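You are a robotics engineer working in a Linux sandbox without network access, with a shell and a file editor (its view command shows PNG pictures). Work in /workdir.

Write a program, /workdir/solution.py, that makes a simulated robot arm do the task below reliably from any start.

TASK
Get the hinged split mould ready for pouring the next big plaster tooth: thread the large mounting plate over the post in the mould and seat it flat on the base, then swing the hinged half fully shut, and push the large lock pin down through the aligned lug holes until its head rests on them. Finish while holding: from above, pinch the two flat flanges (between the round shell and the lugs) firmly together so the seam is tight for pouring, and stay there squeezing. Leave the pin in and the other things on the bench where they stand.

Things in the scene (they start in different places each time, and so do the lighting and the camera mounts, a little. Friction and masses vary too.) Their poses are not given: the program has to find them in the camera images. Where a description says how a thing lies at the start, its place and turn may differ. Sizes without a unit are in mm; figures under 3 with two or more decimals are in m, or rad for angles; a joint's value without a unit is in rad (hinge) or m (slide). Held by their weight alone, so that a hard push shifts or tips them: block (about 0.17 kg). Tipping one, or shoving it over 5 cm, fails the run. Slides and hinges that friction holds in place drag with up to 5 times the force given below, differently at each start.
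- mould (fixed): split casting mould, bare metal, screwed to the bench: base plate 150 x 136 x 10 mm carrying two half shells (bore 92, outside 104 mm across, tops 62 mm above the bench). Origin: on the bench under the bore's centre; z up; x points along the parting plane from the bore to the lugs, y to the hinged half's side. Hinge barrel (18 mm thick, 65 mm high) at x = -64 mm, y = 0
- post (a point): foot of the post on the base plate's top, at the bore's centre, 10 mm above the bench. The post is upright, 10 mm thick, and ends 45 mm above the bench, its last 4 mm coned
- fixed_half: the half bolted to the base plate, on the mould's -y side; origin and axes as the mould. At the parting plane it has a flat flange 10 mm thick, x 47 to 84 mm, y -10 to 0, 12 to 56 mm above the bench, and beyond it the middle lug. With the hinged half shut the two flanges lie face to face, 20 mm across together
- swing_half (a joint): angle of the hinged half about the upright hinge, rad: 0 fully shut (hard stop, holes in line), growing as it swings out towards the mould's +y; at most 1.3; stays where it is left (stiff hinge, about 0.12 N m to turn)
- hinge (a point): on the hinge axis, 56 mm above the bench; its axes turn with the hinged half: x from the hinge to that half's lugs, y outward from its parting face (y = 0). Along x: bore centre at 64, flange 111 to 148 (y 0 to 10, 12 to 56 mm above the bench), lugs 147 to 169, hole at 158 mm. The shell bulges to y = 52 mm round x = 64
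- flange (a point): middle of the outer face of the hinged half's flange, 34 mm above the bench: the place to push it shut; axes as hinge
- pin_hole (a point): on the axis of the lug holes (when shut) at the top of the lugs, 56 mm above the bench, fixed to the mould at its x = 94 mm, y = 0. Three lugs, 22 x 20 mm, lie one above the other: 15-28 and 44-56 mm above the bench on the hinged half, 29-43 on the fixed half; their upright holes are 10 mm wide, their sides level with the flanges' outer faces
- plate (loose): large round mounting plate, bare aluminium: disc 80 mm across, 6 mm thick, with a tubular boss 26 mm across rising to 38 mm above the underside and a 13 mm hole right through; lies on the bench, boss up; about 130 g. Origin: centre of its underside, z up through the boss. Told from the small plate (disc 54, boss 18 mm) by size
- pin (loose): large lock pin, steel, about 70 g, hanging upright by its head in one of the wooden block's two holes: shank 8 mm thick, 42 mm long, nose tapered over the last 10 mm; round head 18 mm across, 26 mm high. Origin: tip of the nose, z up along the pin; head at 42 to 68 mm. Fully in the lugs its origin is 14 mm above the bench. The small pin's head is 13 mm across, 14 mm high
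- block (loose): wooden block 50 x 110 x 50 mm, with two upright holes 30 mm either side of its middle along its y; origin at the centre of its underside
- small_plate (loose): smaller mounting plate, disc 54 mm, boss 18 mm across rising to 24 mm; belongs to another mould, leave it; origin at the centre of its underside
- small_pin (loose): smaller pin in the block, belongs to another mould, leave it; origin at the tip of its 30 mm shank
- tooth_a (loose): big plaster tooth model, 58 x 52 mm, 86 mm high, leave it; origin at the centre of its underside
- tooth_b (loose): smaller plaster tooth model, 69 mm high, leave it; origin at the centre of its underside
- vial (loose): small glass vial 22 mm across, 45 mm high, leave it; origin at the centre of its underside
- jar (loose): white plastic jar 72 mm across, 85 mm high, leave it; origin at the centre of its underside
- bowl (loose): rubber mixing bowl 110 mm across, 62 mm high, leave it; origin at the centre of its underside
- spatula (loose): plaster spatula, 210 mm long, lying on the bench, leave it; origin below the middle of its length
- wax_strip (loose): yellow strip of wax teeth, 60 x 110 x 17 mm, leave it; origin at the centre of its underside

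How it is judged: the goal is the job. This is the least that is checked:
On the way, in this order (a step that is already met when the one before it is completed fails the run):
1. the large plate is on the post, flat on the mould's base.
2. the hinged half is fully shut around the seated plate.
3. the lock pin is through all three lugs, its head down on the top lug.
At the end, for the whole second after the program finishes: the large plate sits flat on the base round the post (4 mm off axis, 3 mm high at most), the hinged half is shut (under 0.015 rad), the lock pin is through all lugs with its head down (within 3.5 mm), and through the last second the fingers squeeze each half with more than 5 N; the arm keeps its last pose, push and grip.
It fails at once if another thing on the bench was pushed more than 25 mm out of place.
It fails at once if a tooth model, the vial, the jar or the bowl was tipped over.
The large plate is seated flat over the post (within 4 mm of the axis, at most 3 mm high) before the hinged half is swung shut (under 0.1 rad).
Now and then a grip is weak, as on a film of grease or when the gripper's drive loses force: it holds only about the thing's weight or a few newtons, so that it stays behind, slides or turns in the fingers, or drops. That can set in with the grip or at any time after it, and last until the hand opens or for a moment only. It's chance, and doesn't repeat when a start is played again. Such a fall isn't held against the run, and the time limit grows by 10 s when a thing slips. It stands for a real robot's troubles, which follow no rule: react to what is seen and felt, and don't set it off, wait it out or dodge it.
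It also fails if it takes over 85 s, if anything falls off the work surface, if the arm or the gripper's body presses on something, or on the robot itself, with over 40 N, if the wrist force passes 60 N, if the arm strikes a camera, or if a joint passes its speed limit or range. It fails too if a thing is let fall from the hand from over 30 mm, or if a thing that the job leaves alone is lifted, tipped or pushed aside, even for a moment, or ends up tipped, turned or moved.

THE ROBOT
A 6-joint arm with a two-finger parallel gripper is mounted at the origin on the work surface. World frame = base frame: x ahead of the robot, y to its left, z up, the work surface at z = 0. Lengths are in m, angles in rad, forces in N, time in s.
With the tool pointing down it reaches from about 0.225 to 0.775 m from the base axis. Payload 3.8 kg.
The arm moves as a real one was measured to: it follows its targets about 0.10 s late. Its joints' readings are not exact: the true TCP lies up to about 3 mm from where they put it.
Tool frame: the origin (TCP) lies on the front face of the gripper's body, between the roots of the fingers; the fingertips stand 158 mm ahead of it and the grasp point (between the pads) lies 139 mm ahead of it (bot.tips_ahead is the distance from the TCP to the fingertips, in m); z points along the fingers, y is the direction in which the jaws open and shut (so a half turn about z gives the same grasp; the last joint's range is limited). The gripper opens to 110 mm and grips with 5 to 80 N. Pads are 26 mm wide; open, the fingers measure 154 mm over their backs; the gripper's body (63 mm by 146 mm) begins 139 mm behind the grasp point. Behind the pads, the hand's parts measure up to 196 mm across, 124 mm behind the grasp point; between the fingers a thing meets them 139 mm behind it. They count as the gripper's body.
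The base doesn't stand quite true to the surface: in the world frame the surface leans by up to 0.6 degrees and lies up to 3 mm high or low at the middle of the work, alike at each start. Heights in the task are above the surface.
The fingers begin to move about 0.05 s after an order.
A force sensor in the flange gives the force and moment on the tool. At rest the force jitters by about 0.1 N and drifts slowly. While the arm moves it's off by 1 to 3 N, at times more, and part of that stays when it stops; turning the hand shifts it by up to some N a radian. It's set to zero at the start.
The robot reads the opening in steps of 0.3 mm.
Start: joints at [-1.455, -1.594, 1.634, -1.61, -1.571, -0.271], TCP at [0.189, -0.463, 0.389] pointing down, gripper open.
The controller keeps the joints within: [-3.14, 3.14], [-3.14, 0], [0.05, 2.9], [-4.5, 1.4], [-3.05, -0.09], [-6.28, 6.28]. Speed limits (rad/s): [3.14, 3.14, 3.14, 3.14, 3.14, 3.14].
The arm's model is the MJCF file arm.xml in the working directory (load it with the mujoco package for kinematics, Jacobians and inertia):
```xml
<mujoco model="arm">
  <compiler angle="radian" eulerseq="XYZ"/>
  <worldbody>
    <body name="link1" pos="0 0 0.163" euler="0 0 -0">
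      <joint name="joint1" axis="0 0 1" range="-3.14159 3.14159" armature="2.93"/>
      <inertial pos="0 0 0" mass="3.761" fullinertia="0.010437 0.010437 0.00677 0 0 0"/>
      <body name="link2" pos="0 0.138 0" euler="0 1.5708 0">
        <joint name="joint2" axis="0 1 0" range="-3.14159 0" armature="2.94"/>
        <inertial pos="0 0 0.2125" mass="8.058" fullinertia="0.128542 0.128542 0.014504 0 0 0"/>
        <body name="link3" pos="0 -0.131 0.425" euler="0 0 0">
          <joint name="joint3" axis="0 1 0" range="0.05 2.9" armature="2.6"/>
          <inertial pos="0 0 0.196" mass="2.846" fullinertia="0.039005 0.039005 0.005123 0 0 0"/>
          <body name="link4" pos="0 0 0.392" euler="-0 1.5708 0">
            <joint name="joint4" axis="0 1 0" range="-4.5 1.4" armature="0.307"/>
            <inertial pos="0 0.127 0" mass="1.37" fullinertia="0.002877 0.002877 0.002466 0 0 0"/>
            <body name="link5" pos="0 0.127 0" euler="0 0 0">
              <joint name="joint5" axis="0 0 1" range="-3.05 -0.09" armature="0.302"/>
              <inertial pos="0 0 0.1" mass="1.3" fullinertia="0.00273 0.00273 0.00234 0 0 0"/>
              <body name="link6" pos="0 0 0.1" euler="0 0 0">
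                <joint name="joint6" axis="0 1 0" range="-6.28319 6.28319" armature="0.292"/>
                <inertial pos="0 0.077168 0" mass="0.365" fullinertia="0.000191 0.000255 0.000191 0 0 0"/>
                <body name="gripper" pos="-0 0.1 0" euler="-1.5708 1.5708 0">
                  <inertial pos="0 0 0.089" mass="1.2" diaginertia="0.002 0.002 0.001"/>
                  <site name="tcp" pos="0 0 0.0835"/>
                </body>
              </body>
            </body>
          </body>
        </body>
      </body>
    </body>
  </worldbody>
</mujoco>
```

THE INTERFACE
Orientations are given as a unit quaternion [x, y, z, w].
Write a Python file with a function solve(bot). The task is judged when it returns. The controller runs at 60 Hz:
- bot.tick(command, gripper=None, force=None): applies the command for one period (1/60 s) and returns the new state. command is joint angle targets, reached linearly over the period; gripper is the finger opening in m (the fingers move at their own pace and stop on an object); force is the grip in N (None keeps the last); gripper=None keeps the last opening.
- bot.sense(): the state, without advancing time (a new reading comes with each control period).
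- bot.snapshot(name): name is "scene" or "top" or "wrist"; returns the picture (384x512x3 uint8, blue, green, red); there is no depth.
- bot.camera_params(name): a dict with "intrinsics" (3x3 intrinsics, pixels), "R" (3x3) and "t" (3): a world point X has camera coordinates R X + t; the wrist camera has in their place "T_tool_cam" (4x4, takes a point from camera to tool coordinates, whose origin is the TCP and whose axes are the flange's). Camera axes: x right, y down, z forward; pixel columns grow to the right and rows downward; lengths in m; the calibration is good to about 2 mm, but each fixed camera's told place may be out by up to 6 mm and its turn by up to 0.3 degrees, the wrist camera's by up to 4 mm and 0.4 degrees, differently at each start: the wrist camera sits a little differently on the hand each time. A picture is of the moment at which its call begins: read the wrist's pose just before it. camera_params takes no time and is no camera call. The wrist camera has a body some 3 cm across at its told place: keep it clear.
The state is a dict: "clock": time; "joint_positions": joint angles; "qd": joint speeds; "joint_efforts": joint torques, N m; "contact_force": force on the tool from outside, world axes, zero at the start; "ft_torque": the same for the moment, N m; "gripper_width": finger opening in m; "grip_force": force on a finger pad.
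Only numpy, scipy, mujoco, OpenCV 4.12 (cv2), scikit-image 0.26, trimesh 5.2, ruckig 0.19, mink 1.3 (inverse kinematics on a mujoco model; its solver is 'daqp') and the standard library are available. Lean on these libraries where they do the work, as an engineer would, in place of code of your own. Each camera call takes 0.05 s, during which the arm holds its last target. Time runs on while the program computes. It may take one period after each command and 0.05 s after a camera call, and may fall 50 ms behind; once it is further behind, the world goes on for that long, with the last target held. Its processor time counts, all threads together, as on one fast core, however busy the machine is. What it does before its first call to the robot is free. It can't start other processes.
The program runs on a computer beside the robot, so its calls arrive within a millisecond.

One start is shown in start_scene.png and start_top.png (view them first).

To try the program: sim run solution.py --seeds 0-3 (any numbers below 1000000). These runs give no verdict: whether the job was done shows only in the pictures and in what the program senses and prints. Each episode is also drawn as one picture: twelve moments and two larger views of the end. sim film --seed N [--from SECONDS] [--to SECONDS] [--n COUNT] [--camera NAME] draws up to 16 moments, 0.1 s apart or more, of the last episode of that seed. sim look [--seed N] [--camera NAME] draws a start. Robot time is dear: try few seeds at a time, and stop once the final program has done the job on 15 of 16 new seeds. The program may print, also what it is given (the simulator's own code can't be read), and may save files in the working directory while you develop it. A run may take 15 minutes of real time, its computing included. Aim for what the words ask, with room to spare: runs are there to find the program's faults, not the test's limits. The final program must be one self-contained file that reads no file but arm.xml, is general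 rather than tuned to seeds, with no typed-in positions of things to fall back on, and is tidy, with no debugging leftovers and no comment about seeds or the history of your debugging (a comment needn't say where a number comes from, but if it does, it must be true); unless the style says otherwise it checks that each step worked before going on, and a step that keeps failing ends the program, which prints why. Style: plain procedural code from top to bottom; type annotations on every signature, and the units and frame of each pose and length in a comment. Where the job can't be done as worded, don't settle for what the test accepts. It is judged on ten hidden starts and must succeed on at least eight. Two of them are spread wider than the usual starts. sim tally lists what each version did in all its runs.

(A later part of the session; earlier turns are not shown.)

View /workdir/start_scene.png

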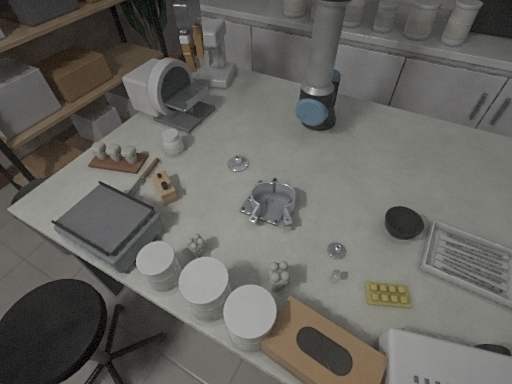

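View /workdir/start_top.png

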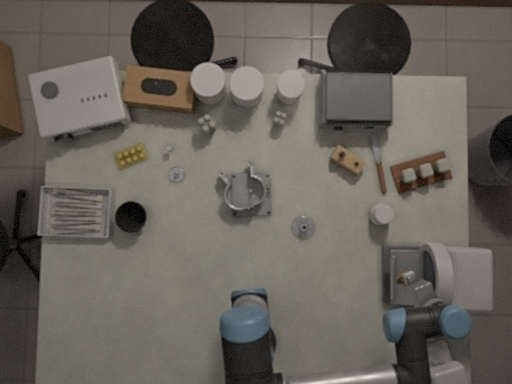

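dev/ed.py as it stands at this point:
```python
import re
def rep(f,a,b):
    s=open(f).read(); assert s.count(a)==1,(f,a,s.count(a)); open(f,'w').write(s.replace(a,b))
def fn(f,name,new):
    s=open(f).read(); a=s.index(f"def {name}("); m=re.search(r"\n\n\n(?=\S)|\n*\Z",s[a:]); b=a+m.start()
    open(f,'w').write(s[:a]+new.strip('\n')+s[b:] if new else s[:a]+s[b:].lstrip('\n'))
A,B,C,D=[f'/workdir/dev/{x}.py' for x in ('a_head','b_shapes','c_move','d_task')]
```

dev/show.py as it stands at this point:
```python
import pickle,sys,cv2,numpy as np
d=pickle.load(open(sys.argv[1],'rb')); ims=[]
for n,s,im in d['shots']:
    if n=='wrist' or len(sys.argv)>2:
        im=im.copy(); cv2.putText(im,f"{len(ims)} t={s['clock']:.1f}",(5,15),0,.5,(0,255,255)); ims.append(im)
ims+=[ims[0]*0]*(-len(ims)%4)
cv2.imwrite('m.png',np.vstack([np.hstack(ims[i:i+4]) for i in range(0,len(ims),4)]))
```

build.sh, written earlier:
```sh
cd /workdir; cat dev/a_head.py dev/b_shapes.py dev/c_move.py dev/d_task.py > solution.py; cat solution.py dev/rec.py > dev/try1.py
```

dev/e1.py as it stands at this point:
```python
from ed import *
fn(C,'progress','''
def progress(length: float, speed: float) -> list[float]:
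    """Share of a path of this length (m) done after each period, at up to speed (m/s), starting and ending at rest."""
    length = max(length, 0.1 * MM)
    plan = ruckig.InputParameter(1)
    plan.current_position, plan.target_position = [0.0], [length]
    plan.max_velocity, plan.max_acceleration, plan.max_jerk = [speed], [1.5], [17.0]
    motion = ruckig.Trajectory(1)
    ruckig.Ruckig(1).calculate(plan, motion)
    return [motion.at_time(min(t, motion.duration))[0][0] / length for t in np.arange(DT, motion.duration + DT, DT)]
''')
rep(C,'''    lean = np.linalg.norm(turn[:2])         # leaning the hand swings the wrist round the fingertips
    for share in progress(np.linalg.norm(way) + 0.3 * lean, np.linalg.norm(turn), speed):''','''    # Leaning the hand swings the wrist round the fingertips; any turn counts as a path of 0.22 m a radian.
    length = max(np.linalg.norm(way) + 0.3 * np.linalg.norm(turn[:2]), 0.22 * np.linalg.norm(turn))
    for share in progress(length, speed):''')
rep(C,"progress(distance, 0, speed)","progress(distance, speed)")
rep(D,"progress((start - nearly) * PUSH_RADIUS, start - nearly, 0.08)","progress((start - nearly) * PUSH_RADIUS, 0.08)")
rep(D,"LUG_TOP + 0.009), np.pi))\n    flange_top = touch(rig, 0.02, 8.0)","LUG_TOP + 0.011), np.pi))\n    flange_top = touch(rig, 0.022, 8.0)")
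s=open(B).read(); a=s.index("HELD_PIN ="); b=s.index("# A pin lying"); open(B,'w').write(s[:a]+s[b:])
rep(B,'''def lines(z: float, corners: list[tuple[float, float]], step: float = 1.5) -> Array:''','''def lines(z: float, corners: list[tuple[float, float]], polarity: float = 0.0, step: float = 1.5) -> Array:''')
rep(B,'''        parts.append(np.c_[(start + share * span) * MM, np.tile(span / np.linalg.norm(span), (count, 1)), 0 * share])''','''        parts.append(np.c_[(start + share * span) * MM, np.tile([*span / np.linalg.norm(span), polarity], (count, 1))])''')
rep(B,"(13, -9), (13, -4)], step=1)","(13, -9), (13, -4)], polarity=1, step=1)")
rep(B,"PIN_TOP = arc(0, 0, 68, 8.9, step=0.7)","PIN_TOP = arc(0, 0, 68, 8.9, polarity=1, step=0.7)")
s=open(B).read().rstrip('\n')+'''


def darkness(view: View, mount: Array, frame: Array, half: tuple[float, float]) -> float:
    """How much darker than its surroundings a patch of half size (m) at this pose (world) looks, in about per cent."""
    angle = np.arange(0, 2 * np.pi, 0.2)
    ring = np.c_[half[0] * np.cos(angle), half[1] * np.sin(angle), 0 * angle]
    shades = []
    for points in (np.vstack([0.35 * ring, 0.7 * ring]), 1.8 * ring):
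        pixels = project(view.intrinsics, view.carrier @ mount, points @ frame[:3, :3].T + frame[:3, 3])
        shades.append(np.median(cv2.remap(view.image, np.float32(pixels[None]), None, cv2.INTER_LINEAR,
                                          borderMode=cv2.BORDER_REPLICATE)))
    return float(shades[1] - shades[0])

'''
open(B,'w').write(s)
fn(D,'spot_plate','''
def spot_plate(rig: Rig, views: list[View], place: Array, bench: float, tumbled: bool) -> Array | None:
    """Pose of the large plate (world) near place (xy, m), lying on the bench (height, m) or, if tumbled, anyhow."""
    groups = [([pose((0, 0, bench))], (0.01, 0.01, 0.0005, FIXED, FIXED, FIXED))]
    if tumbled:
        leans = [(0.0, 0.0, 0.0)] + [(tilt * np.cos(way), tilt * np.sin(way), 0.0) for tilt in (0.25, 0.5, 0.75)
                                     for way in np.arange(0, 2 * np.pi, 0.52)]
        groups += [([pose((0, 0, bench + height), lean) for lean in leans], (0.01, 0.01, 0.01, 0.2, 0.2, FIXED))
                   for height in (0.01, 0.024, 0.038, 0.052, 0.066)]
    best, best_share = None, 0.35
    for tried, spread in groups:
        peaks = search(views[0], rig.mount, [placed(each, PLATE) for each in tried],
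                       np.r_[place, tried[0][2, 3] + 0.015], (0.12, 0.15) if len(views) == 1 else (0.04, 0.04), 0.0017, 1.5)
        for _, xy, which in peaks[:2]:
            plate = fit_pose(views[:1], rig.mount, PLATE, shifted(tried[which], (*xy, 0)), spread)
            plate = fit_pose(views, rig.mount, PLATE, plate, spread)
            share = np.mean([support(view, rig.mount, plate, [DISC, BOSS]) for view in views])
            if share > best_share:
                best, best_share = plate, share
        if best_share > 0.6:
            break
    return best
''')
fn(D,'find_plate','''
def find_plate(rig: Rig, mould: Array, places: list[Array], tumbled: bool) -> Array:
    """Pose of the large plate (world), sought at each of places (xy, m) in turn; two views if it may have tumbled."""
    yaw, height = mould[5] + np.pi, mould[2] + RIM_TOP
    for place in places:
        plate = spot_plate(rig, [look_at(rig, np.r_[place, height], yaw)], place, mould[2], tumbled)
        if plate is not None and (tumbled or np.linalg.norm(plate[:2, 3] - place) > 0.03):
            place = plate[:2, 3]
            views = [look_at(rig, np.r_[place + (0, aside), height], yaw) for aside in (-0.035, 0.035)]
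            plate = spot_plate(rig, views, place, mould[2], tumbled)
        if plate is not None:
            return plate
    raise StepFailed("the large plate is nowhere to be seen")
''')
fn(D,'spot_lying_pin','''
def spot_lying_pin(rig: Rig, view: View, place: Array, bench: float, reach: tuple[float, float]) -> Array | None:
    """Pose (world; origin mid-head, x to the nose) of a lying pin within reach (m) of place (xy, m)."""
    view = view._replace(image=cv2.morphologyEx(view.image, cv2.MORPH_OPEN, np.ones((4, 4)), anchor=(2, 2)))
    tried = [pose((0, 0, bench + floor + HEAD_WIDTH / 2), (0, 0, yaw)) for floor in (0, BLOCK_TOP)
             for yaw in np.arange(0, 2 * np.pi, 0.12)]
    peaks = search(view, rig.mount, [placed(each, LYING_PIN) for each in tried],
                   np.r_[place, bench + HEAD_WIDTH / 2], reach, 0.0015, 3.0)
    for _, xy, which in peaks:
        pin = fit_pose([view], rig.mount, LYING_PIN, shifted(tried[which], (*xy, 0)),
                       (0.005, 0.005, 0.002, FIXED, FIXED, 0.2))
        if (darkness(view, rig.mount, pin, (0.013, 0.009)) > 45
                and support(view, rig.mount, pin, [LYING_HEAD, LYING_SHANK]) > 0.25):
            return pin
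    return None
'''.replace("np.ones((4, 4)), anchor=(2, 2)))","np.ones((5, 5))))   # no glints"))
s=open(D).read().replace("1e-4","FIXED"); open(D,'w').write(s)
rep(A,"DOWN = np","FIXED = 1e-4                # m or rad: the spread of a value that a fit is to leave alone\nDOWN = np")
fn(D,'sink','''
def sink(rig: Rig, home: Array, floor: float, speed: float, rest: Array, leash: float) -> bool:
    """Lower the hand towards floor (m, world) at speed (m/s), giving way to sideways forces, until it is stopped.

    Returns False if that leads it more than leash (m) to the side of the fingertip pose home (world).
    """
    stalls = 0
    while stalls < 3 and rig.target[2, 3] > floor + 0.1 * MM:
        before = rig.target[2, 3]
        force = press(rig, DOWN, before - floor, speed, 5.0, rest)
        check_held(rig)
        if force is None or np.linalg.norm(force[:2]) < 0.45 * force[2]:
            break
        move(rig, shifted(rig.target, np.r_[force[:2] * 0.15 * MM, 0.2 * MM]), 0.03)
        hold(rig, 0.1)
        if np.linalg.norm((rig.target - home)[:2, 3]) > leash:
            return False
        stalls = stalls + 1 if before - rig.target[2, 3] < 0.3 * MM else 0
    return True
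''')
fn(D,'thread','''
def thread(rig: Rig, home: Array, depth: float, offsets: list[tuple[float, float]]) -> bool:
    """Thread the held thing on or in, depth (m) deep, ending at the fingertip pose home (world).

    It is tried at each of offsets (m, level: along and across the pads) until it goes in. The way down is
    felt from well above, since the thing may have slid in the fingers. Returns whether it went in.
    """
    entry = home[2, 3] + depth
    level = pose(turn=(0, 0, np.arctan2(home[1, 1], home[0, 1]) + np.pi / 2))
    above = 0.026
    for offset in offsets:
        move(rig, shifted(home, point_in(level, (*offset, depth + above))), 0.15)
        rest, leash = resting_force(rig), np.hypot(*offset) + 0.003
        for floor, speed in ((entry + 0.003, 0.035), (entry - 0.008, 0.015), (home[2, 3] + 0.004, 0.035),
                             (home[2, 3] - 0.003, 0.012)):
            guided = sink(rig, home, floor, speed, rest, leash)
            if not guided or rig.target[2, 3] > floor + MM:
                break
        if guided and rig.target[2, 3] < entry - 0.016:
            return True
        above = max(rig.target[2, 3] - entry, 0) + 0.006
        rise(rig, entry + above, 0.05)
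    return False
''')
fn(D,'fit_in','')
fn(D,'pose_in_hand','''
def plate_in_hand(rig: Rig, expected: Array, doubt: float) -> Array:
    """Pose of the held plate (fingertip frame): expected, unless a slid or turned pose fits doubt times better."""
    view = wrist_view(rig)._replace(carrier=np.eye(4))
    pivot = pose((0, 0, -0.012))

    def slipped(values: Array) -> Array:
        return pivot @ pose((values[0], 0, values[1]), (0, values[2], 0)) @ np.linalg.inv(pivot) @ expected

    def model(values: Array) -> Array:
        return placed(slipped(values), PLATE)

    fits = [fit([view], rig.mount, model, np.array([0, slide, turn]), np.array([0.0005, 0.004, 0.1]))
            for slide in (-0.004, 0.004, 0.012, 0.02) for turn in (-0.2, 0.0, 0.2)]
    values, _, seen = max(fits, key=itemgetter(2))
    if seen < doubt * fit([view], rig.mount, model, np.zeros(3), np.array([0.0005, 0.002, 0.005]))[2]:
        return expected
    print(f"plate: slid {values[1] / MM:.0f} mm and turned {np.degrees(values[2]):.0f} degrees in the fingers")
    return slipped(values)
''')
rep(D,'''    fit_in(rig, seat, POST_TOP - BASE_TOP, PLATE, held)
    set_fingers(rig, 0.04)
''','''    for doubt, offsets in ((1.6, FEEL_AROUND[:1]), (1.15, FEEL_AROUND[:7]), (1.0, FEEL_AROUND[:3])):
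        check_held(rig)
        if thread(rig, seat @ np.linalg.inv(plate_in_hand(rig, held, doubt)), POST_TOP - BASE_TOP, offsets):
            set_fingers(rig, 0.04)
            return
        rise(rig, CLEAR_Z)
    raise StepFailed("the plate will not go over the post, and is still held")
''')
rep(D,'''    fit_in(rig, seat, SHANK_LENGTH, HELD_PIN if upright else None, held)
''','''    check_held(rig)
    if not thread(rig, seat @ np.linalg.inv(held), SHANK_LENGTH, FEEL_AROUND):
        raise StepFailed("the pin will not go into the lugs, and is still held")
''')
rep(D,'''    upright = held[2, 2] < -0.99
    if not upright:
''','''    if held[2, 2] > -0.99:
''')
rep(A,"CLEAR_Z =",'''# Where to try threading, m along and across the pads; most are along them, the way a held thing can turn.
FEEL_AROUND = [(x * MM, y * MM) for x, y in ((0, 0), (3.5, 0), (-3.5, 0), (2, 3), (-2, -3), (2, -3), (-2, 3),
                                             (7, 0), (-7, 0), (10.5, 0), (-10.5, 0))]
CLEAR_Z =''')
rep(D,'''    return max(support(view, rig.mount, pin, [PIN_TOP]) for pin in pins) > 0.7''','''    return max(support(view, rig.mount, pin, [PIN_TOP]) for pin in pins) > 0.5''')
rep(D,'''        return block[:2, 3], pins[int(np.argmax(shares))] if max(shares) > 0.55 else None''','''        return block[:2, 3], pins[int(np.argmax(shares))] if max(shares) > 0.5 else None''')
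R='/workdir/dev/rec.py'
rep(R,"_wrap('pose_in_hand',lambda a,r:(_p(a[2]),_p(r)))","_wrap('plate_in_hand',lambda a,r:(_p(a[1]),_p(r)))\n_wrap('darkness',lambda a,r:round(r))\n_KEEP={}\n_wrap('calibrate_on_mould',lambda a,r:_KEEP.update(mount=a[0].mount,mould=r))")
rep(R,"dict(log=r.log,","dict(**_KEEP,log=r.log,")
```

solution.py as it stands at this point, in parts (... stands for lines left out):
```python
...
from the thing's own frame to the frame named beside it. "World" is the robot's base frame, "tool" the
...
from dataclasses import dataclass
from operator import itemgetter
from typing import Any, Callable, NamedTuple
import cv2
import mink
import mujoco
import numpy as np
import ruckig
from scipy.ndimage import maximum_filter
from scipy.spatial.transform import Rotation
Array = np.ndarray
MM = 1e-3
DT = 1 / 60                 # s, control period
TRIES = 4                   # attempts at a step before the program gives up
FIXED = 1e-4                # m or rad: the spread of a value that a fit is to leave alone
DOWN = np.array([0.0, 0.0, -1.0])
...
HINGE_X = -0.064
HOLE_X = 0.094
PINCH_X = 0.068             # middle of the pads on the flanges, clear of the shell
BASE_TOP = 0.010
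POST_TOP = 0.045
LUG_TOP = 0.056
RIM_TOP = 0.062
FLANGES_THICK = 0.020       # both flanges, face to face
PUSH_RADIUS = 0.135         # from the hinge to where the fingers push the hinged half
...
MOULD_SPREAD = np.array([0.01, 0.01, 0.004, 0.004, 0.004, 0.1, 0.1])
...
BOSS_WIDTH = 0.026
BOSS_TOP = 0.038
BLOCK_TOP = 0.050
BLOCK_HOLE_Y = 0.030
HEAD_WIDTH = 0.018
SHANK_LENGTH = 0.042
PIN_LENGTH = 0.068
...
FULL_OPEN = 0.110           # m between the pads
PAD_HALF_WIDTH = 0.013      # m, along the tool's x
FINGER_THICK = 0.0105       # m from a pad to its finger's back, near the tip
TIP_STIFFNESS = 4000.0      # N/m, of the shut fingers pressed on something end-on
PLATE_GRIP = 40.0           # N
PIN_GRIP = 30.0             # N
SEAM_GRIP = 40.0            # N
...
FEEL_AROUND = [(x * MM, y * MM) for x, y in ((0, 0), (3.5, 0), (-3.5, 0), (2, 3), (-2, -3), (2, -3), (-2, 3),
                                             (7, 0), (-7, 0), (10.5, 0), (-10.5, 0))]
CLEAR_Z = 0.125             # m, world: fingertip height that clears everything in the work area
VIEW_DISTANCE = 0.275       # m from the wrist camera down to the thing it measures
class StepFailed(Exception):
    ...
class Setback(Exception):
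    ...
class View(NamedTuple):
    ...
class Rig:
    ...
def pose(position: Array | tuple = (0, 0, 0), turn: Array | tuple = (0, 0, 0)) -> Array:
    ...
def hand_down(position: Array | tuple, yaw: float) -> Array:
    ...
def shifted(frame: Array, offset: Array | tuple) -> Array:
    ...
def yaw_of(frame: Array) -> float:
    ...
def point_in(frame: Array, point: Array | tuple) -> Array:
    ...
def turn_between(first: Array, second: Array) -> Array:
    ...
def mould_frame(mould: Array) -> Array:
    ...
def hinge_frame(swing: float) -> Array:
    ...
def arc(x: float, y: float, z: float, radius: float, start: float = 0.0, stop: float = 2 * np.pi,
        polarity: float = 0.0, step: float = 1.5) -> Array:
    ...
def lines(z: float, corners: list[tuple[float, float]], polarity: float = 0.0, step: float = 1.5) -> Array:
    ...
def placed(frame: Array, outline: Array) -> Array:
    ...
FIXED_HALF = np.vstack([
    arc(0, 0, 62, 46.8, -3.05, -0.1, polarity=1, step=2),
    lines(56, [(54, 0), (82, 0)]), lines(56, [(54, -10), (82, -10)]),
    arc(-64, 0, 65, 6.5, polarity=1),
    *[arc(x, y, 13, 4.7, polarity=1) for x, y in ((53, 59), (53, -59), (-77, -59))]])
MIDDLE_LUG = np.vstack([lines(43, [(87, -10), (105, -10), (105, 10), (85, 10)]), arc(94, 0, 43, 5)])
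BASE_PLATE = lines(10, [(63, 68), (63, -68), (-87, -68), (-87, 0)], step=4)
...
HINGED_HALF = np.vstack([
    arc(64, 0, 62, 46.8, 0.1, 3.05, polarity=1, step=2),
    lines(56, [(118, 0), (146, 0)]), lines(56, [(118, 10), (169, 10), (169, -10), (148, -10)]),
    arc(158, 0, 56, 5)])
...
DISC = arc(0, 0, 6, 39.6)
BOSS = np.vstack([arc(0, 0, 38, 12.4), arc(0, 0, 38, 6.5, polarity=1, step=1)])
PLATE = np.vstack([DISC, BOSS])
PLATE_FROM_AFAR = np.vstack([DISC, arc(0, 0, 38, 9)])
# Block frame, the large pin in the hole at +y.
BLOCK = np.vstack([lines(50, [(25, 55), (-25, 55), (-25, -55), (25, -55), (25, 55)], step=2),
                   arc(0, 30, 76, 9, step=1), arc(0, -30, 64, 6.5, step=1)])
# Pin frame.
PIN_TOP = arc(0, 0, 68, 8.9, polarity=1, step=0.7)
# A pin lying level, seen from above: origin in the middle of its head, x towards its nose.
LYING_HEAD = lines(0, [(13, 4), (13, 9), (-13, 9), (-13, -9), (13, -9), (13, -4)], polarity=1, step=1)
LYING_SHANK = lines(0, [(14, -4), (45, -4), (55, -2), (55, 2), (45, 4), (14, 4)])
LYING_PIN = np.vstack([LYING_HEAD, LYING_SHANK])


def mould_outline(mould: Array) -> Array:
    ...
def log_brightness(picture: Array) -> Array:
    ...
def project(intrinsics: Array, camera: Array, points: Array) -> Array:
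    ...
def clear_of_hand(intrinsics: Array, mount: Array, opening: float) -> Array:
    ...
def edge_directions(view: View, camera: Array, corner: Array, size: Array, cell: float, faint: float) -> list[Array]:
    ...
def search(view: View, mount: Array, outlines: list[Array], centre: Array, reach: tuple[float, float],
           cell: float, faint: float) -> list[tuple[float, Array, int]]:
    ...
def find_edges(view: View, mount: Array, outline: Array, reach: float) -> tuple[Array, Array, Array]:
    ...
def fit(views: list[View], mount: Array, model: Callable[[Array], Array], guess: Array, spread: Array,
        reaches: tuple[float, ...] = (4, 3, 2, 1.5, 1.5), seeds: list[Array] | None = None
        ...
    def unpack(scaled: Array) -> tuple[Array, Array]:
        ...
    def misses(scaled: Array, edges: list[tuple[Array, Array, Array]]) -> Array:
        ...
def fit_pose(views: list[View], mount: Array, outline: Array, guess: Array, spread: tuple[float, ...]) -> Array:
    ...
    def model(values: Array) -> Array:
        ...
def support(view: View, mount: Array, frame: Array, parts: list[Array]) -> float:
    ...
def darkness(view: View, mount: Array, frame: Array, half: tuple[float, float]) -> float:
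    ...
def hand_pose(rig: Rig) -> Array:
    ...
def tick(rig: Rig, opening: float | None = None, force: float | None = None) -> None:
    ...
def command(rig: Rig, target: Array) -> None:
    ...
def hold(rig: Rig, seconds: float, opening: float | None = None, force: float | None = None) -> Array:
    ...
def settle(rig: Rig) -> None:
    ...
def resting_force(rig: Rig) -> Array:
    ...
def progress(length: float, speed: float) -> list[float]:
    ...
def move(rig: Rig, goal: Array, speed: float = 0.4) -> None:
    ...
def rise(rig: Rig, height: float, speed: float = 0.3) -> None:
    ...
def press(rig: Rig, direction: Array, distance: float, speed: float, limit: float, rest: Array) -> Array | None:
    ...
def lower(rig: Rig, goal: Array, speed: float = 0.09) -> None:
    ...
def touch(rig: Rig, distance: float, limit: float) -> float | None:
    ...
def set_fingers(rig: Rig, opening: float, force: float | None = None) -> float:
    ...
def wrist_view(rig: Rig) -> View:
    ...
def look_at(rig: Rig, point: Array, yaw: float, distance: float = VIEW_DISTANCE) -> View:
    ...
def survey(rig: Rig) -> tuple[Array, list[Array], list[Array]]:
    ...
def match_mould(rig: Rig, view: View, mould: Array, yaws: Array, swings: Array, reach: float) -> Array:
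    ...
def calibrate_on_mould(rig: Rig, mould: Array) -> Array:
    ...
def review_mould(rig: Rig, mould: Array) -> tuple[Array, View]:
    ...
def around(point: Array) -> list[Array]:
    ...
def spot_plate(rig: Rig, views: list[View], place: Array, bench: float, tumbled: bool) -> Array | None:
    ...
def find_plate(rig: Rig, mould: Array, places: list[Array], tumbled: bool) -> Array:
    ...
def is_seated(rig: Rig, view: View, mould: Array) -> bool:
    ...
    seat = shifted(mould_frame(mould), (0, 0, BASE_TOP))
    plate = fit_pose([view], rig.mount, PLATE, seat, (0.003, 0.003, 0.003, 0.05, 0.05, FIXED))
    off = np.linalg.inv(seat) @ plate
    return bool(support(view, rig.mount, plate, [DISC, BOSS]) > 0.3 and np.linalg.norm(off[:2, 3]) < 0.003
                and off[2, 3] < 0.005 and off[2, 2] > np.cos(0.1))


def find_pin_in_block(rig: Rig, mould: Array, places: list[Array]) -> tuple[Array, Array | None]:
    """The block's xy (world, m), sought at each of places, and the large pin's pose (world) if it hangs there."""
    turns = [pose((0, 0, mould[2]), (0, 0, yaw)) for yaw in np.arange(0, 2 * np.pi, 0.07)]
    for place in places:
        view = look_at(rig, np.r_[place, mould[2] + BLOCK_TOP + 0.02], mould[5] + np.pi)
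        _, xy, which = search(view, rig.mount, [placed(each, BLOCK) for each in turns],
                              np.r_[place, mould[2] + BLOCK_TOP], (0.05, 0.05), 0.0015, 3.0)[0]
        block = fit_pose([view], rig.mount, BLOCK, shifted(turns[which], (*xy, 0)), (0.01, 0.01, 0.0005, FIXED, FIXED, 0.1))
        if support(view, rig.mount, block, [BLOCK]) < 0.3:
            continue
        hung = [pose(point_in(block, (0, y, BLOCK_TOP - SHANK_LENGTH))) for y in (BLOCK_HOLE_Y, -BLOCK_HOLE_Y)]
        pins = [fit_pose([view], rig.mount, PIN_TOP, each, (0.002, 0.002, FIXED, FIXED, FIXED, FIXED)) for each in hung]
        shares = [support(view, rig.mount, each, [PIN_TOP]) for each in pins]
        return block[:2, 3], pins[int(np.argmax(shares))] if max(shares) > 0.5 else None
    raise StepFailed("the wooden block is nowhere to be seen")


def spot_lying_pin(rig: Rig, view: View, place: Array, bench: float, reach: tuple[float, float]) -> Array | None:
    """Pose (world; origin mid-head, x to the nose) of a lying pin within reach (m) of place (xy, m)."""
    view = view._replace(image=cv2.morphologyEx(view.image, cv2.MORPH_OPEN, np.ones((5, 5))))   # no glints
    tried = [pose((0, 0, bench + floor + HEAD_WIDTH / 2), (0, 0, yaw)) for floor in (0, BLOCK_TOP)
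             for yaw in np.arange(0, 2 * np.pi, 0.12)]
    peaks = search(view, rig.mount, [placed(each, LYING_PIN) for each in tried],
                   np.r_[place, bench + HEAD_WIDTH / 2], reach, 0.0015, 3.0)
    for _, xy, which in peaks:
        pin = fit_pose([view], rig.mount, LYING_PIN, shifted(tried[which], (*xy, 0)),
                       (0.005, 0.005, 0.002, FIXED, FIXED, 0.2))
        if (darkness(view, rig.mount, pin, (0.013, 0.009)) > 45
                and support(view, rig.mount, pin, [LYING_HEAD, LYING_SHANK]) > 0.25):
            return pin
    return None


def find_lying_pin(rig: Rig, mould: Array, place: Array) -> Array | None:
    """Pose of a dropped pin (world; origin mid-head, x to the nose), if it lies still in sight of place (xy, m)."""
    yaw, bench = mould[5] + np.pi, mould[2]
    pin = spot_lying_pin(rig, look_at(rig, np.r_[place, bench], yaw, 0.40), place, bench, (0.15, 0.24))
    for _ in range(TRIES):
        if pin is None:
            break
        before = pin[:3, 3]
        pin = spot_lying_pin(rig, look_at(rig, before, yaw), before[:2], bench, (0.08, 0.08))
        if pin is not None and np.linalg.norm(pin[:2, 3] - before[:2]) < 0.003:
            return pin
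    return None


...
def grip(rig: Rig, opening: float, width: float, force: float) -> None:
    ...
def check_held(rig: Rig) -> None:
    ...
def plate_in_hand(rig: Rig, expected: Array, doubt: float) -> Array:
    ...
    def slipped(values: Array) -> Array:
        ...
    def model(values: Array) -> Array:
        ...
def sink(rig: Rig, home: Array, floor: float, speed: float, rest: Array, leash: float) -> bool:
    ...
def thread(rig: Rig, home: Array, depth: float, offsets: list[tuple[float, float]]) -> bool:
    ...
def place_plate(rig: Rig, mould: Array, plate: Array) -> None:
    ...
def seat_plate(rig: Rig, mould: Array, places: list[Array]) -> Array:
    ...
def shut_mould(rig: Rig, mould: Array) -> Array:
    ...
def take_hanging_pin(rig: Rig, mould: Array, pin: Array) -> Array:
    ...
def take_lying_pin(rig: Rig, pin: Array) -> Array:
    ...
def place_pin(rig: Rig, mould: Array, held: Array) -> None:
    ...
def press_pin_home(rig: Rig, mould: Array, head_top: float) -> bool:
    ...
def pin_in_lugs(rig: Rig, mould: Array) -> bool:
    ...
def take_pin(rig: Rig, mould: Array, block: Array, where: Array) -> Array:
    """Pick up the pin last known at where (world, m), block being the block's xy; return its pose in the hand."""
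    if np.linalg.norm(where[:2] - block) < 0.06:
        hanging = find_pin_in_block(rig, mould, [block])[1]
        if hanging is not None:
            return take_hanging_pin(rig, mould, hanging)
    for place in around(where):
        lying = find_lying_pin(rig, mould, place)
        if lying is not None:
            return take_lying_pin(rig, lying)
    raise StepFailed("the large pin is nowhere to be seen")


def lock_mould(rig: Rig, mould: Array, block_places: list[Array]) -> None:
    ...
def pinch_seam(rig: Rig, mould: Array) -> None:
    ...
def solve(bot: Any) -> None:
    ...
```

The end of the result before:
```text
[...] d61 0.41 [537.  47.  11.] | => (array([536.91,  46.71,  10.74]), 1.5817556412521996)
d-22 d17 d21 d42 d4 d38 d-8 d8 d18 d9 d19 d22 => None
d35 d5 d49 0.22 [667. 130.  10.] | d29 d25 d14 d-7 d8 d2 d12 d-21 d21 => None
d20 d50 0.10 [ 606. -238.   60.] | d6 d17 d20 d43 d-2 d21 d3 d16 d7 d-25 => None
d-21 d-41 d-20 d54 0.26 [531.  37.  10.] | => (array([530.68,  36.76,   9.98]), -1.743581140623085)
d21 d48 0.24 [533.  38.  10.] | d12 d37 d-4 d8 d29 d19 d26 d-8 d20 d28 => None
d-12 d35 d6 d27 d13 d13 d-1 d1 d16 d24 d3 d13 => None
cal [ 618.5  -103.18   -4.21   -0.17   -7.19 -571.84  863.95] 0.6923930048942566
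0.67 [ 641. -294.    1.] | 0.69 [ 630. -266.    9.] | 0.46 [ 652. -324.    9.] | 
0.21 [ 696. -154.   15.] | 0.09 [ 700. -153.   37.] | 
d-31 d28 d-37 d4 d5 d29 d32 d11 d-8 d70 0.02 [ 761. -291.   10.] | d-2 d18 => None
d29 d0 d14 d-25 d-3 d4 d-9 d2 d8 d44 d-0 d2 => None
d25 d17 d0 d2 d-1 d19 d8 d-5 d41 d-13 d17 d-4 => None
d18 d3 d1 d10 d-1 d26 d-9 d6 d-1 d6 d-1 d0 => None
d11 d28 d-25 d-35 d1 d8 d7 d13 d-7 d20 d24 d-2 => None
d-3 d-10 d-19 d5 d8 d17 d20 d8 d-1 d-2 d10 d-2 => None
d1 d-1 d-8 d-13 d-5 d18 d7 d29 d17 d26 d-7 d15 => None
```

```bash
cd /workdir; cat > dev/e2.py <<'E'
from ed import *
rep(B,"PIN_TOP = arc(0, 0, 68, 8.9, polarity=1, step=0.7)","PIN_TOP = arc(0, 0, 68, 8.9, step=0.7)\nSMALL_PIN_TOP = arc(0, 0, 56, 6.5, step=0.7)      # where the small pin's would be, hanging in the same hole")
fn(D,'find_pin_in_block','''
def find_pin_in_block(rig: Rig, mould: Array, places: list[Array]) -> tuple[Array, Array | None]:
    """The block's xy (world, m), sought at each of places, and the large pin's pose (world) if it hangs there."""
    turns = [pose((0, 0, mould[2]), (0, 0, yaw)) for yaw in np.arange(0, 2 * np.pi, 0.07)]
    for place in places:
        view = look_at(rig, np.r_[place, mould[2] + BLOCK_TOP + 0.02], mould[5] + np.pi)
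        _, xy, which = search(view, rig.mount, [placed(each, BLOCK) for each in turns],
                              np.r_[place, mould[2] + BLOCK_TOP], (0.05, 0.05), 0.0015, 3.0)[0]
        block = fit_pose([view], rig.mount, BLOCK, shifted(turns[which], (*xy, 0)),
                         (0.01, 0.01, 0.0005, FIXED, FIXED, 0.1))
        if support(view, rig.mount, block, [BLOCK]) < 0.3:
            continue
        best, best_lead = None, 0.05
        for side in (1, -1):
            hung = pose(point_in(block, (0, side * BLOCK_HOLE_Y, BLOCK_TOP - SHANK_LENGTH)))
            pin, small = (fit_pose([view], rig.mount, top, hung, (0.002, 0.002, FIXED, FIXED, FIXED, FIXED))
                          for top in (PIN_TOP, SMALL_PIN_TOP))
            lead = support(view, rig.mount, pin, [PIN_TOP]) - max(support(view, rig.mount, small, [SMALL_PIN_TOP]), 0.35)
            if lead > best_lead:
                best, best_lead = pin, lead
        return block[:2, 3], best
    raise StepFailed("the wooden block is nowhere to be seen")
''')
fn(D,'spot_lying_pin','''
def spot_lying_pin(rig: Rig, view: View, mould: Array, place: Array, reach: tuple[float, float]) -> Array | None:
    """Pose (world; origin mid-head, x to the nose) of a pin lying within reach (m) of place (xy, m), beside the mould."""
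    view = view._replace(image=cv2.morphologyEx(view.image, cv2.MORPH_OPEN, np.ones((5, 5))))       # without glints
    axis_height = mould[2] + HEAD_WIDTH / 2
    tried = [pose((0, 0, axis_height + floor), (0, 0, yaw)) for floor in (0, BLOCK_TOP)
             for yaw in np.arange(0, 2 * np.pi, 0.12)]
    best, best_merit = None, 0.0
    for _, xy, which in search(view, rig.mount, [placed(each, LYING_PIN) for each in tried],
                               np.r_[place, axis_height], reach, 0.0015, 3.0):
        pin = fit_pose([view], rig.mount, LYING_PIN, shifted(tried[which], (*xy, 0)),
                       (0.005, 0.005, 0.002, FIXED, FIXED, 0.2))
        dark = darkness(view, rig.mount, pin, (0.013, HEAD_WIDTH / 2))
        share = support(view, rig.mount, pin, [LYING_HEAD, LYING_SHANK])
        if dark > 50 and share > 0.25 and dark * share > best_merit and np.linalg.norm(xy - mould[:2]) > 0.07:
            best, best_merit = pin, dark * share
    return best
''')
rep(D,"spot_lying_pin(rig, look_at(rig, np.r_[place, bench], yaw, 0.40), place, bench, (0.15, 0.24))","spot_lying_pin(rig, look_at(rig, np.r_[place, bench], yaw, 0.40), mould, place, (0.15, 0.24))")
rep(D,"spot_lying_pin(rig, look_at(rig, before, yaw), before[:2], bench, (0.08, 0.08))","spot_lying_pin(rig, look_at(rig, before, yaw), mould, before[:2], (0.08, 0.08))")
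rep(D,"before[:2]) < 0.003:","before[:2]) < 0.005:")
E
(cd dev; python e2.py); sh dev/build.sh; time sim run dev/try1.py --seeds 5-8
```

```text
seed 5: ran (48.67 s, 1.02 s of it while the program computed)
  peaks (forces smoothed over 0.04 s; joint_speed as a share of its limit): {'wrist_N': 23.49, 'joint_speed': 0.6}
  printed:
    plate seated at 25.7 s
    mould shut (-0.002 rad) at 31.8 s
    pin home at 44.4 s
    seam: 40 N across 17.8 mm, 0.4 N uneven
    holding the seam at 47.3 s
    data/run_222108259
seed 6: ran (47.93 s, 1.06 s of it while the program computed)
  peaks (forces smoothed over 0.04 s; joint_speed as a share of its limit): {'wrist_N': 22.53, 'joint_speed': 0.6}
  printed:
    plate seated at 22.6 s
    mould shut (0.002 rad) at 29.9 s
    pin home at 43.4 s
    seam: 40 N across 17.8 mm, 1.1 N uneven
    holding the seam at 46.6 s
    data/run_222102616
seed 7: ran (46.91 s, 1.09 s of it while the program computed)
  peaks (forces smoothed over 0.04 s; joint_speed as a share of its limit): {'wrist_N': 23.66, 'joint_speed': 0.61}
  printed:
    plate seated at 23.1 s
    mould shut (-0.004 rad) at 29.7 s
    pin home at 42.7 s
    seam: 40 N across 17.8 mm, 1.2 N uneven
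    holding the seam at 45.5 s
    data/run_222093277
seed 8: ran (26.39 s, 0.81 s of it while the program computed)
  peaks (forces smoothed over 0.04 s; joint_speed as a share of its limit): {'wrist_N': 9.96, 'joint_speed': 0.62}
  printed:
    stopped: the large plate is nowhere to be seen
    data/run_222045967
seed 5 drawn, picture: /workdir/pics/film_10_5.png
seed 6 drawn, picture: /workdir/pics/film_10_6.png
seed 7 drawn, picture: /workdir/pics/film_10_7.png
seed 8 drawn, picture: /workdir/pics/film_10_8.png
4 run

real	2m0.951s
user	0m0.038s
sys	0m0.016s
```

```bash
cd /workdir; cat data/run_222045967.txt | cut -c1-90; echo; cut -c1-130 data/run_222108259.txt;  python dev/show.py data/run_222045967.pkl all
```

View /workdir/m.png

```text
2.67 match_mould [ 534.5  -17.3   -0.4    0.    -0.2   73.  1022.2]
4.35 match_mould [ 532.1  -18.2   -0.3    0.1   -1.7   69.9 1024.4]
6.03 match_mould [ 532.7  -20.8   -0.3    1.2   -2.4   68.3 1024.8]
8.61 press (np.float64(57.3), None, array([601.7, -19.3,  66.8]))
9.74 press (22.0, array([-2.4,  0.7,  8.1]), array([601.7, -19.3,  55. ]))
9.74 touch 0.05704090391446639
9.74 calibrate_on_mould (array([ 533.7,  -19.1,    1. ,    0. ,   -3.2,   70.6, 1023. ]), 
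9.74 calibrate_on_mould None
11.44 support 0.35 (array([540.8, 195.5,   1.5]), array([0., 0., 1.]), array([ 1., -0., -0
11.44 support 0.11 (array([532.6,  84.5,   0.8]), array([-0., -0.,  1.]), array([ 1., -0.,
13.57 support 0.15 (array([ 434.9, -385.6,    1. ]), array([-0., -0.,  1.]), array([ 1., -
13.57 support 0.02 (array([ 393.8, -424.7,    1. ]), array([-0.,  0.,  1.]), array([1., 0.
14.91 support 0.02 (array([ 390. , -414.8,    1.5]), array([-0., -0.,  1.]), array([ 1., -
14.91 support 0.15 (array([ 435.1, -392. ,    1.1]), array([-0., -0.,  1.]), array([1., 0.
18.07 support 0.22 (array([634.5, 450.9,   1.1]), array([ 0., -0.,  1.]), array([ 1., -0.,
18.07 support 0.12 (array([710.8, 385.3,   1.1]), array([ 0., -0.,  1.]), array([ 1.,  0.,
19.64 support 0.34 (array([412.5, 347. ,   0.9]), array([ 0., -0.,  1.]), array([ 1., -0.,
19.64 support 0.20 (array([435.2, 395.6,   1.1]), array([-0.,  0.,  1.]), array([ 1., -0.,
22.41 support 0.03 (array([ 375.7, -427.7,    1.1]), array([-0., -0.,  1.]), array([1., 0.
22.41 support 0.10 (array([ 407.9, -261.9,    1. ]), array([ 0., -0.,  1.]), array([ 1.,  
24.96 support 0.21 (array([728.6, 189.8,   1.2]), array([-0., -0.,  1.]), array([ 1., -0.,
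24.96 support 0.17 (array([811.3, 258.9,   1. ]), array([ 0., -0.,  1.]), array([ 1.,  0.,

2.68 match_mould [ 609.   -53.9   -2.5   -1.8   -2.8 -386.4  532.6]
4.41 match_mould [ 613.2  -53.6   -2.1   -2.5   -4.9 -386.6  530.8]
6.14 match_mould [ 612.6  -49.8   -2.7   -1.8   -7.  -386.3  529.9]
8.72 press (np.float64(57.6), None, array([671.7, -82. ,  64.6]))
9.72 press (22.0, array([-2. ,  1.6,  9.5]), array([671.7, -82. ,  54.8]))
9.72 touch 0.057152399070476055
9.72 calibrate_on_mould (array([ 611.1,  -52. ,    1.2,   -2.6,   -8.9, -386.7,  530.6]), array([ -64.2,   10.4, -226.2]))
9.72 calibrate_on_mould None
11.94 support 0.10 (array([ 384.2, -380.8,    1.8]), array([0., 0., 1.]), array([ 1., -0., -0.]))
11.94 support 0.05 (array([ 429.6, -254. ,    1.2]), array([-0., -0.,  1.]), array([1., 0., 0.]))
14.72 support 0.67 (array([587. , 327.9,   0.5]), array([ 0., -0.,  1.]), array([ 1., -0., -0.]))
14.72 support 0.16 (array([666.6, 416.1,   1. ]), array([-0.,  0.,  1.]), array([ 1., -0.,  0.]))
16.23 press (np.float64(70.5), None, array([587. , 327.9,  54.5]))
17.32 press (40.0, None, array([587. , 327.9,  14.5]))
17.52 set_fingers ((0.0, 40.0), 22.4, 40.0)
20.01 plate_in_hand ((array([ 0.,  0., 14.]), array([-0., -0., -1.]), array([ 1.,  0., -0.])), (array([ 0.,  0., 14.]), array([-0.
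21.77 press (np.float64(23.0), None, array([610.6, -51.7,  63.2]))
22.67 press (np.float64(11.0), None, array([610.6, -51.7,  52.2]))
23.52 press (np.float64(23.0), None, array([610.6, -51.7,  29.2]))
24.13 press (np.float64(7.0), array([-1.9,  0.1,  8.1]), array([610.6, -51.7,  23.3]))
24.43 set_fingers ((0.04,), 40.0, 0.0)
25.67 match_mould [ 611.3  -51.9    1.9   -4.9  -10.  -388.1  530.9]
25.67 support 0.65 (array([611.9, -52. ,  11.7]), array([ 0.01, -0.  ,  1.  ]), array([ 0.93, -0.38, -0.01]))
27.89 press (np.float64(72.8), None, array([680.3,  18. ,  39.2]))
30.21 press (12.0, array([ 6.9, 13. , -0.2]), array([683.5, -60.1,  39.2]))
31.84 match_mould [ 610.9  -52.     0.7   -6.7   -8.7 -385.7   -1.8]
31.84 support 0.76 (array([612.2, -52. ,  12.8]), array([0.01, 0.  , 1.  ]), array([ 0.93, -0.38, -0.01]))
33.29 support 0.71 (array([ 648.4, -226.3,    1.4]), array([0., 0., 1.]), array([ 0.94,  0.35, -0.  ]))
33.29 support 0.82 (array([ 638.5, -198.5,    9.4]), array([0., 0., 1.]), array([ 1.,  0., -0.]))
33.29 support 0.42 (array([ 638.8, -199.1,    9.4]), array([ 0., -0.,  1.]), array([ 1., -0., -0.]))
33.29 support 0.44 (array([ 659.2, -255.1,    9.4]), array([ 0., -0.,  1.]), array([ 1., -0., -0.]))
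33.29 support 0.85 (array([ 659. , -254.1,    9.4]), array([0., 0., 1.]), array([ 1., -0., -0.]))
34.76 press (np.float64(35.6), None, array([ 638.5, -198.5,   84.4]))
35.74 press (np.float64(28.0), None, array([ 638.5, -198.5,   56.4]))
36.01 set_fingers ((0.0, 30.0), 14.7, 30.0)
39.31 press (np.float64(23.0), None, array([697.5, -86.9, 107.2]))
40.21 press (np.float64(11.0), None, array([697.5, -86.9,  96.2]))
41.26 press (np.float64(30.0), None, array([697.5, -86.9,  66.2]))
41.73 press (np.float64(7.0), array([ 2.1, -0. ,  5.4]), array([697.5, -86.9,  62.3]))
42.02 set_fingers ((0.036,), 35.9, 0.0)
42.84 set_fingers ((0.0, 20.0), 0.5, 0.0)
44.16 press (np.float64(24.1), array([-0.3, -0.1,  8.3]), array([697.5, -86.9,  80.5]))
44.16 touch 0.08258790015563987
44.76 set_fingers ((0.04,), 39.7, 0.0)
46.42 press (np.float64(67.4), None, array([673.5, -77.1,  21.2]))
46.81 set_fingers ((0.0, 12.0), 19.3, 12.0)
47.11 set_fingers ((0.0, 40.0), 17.8, 40.0)
```

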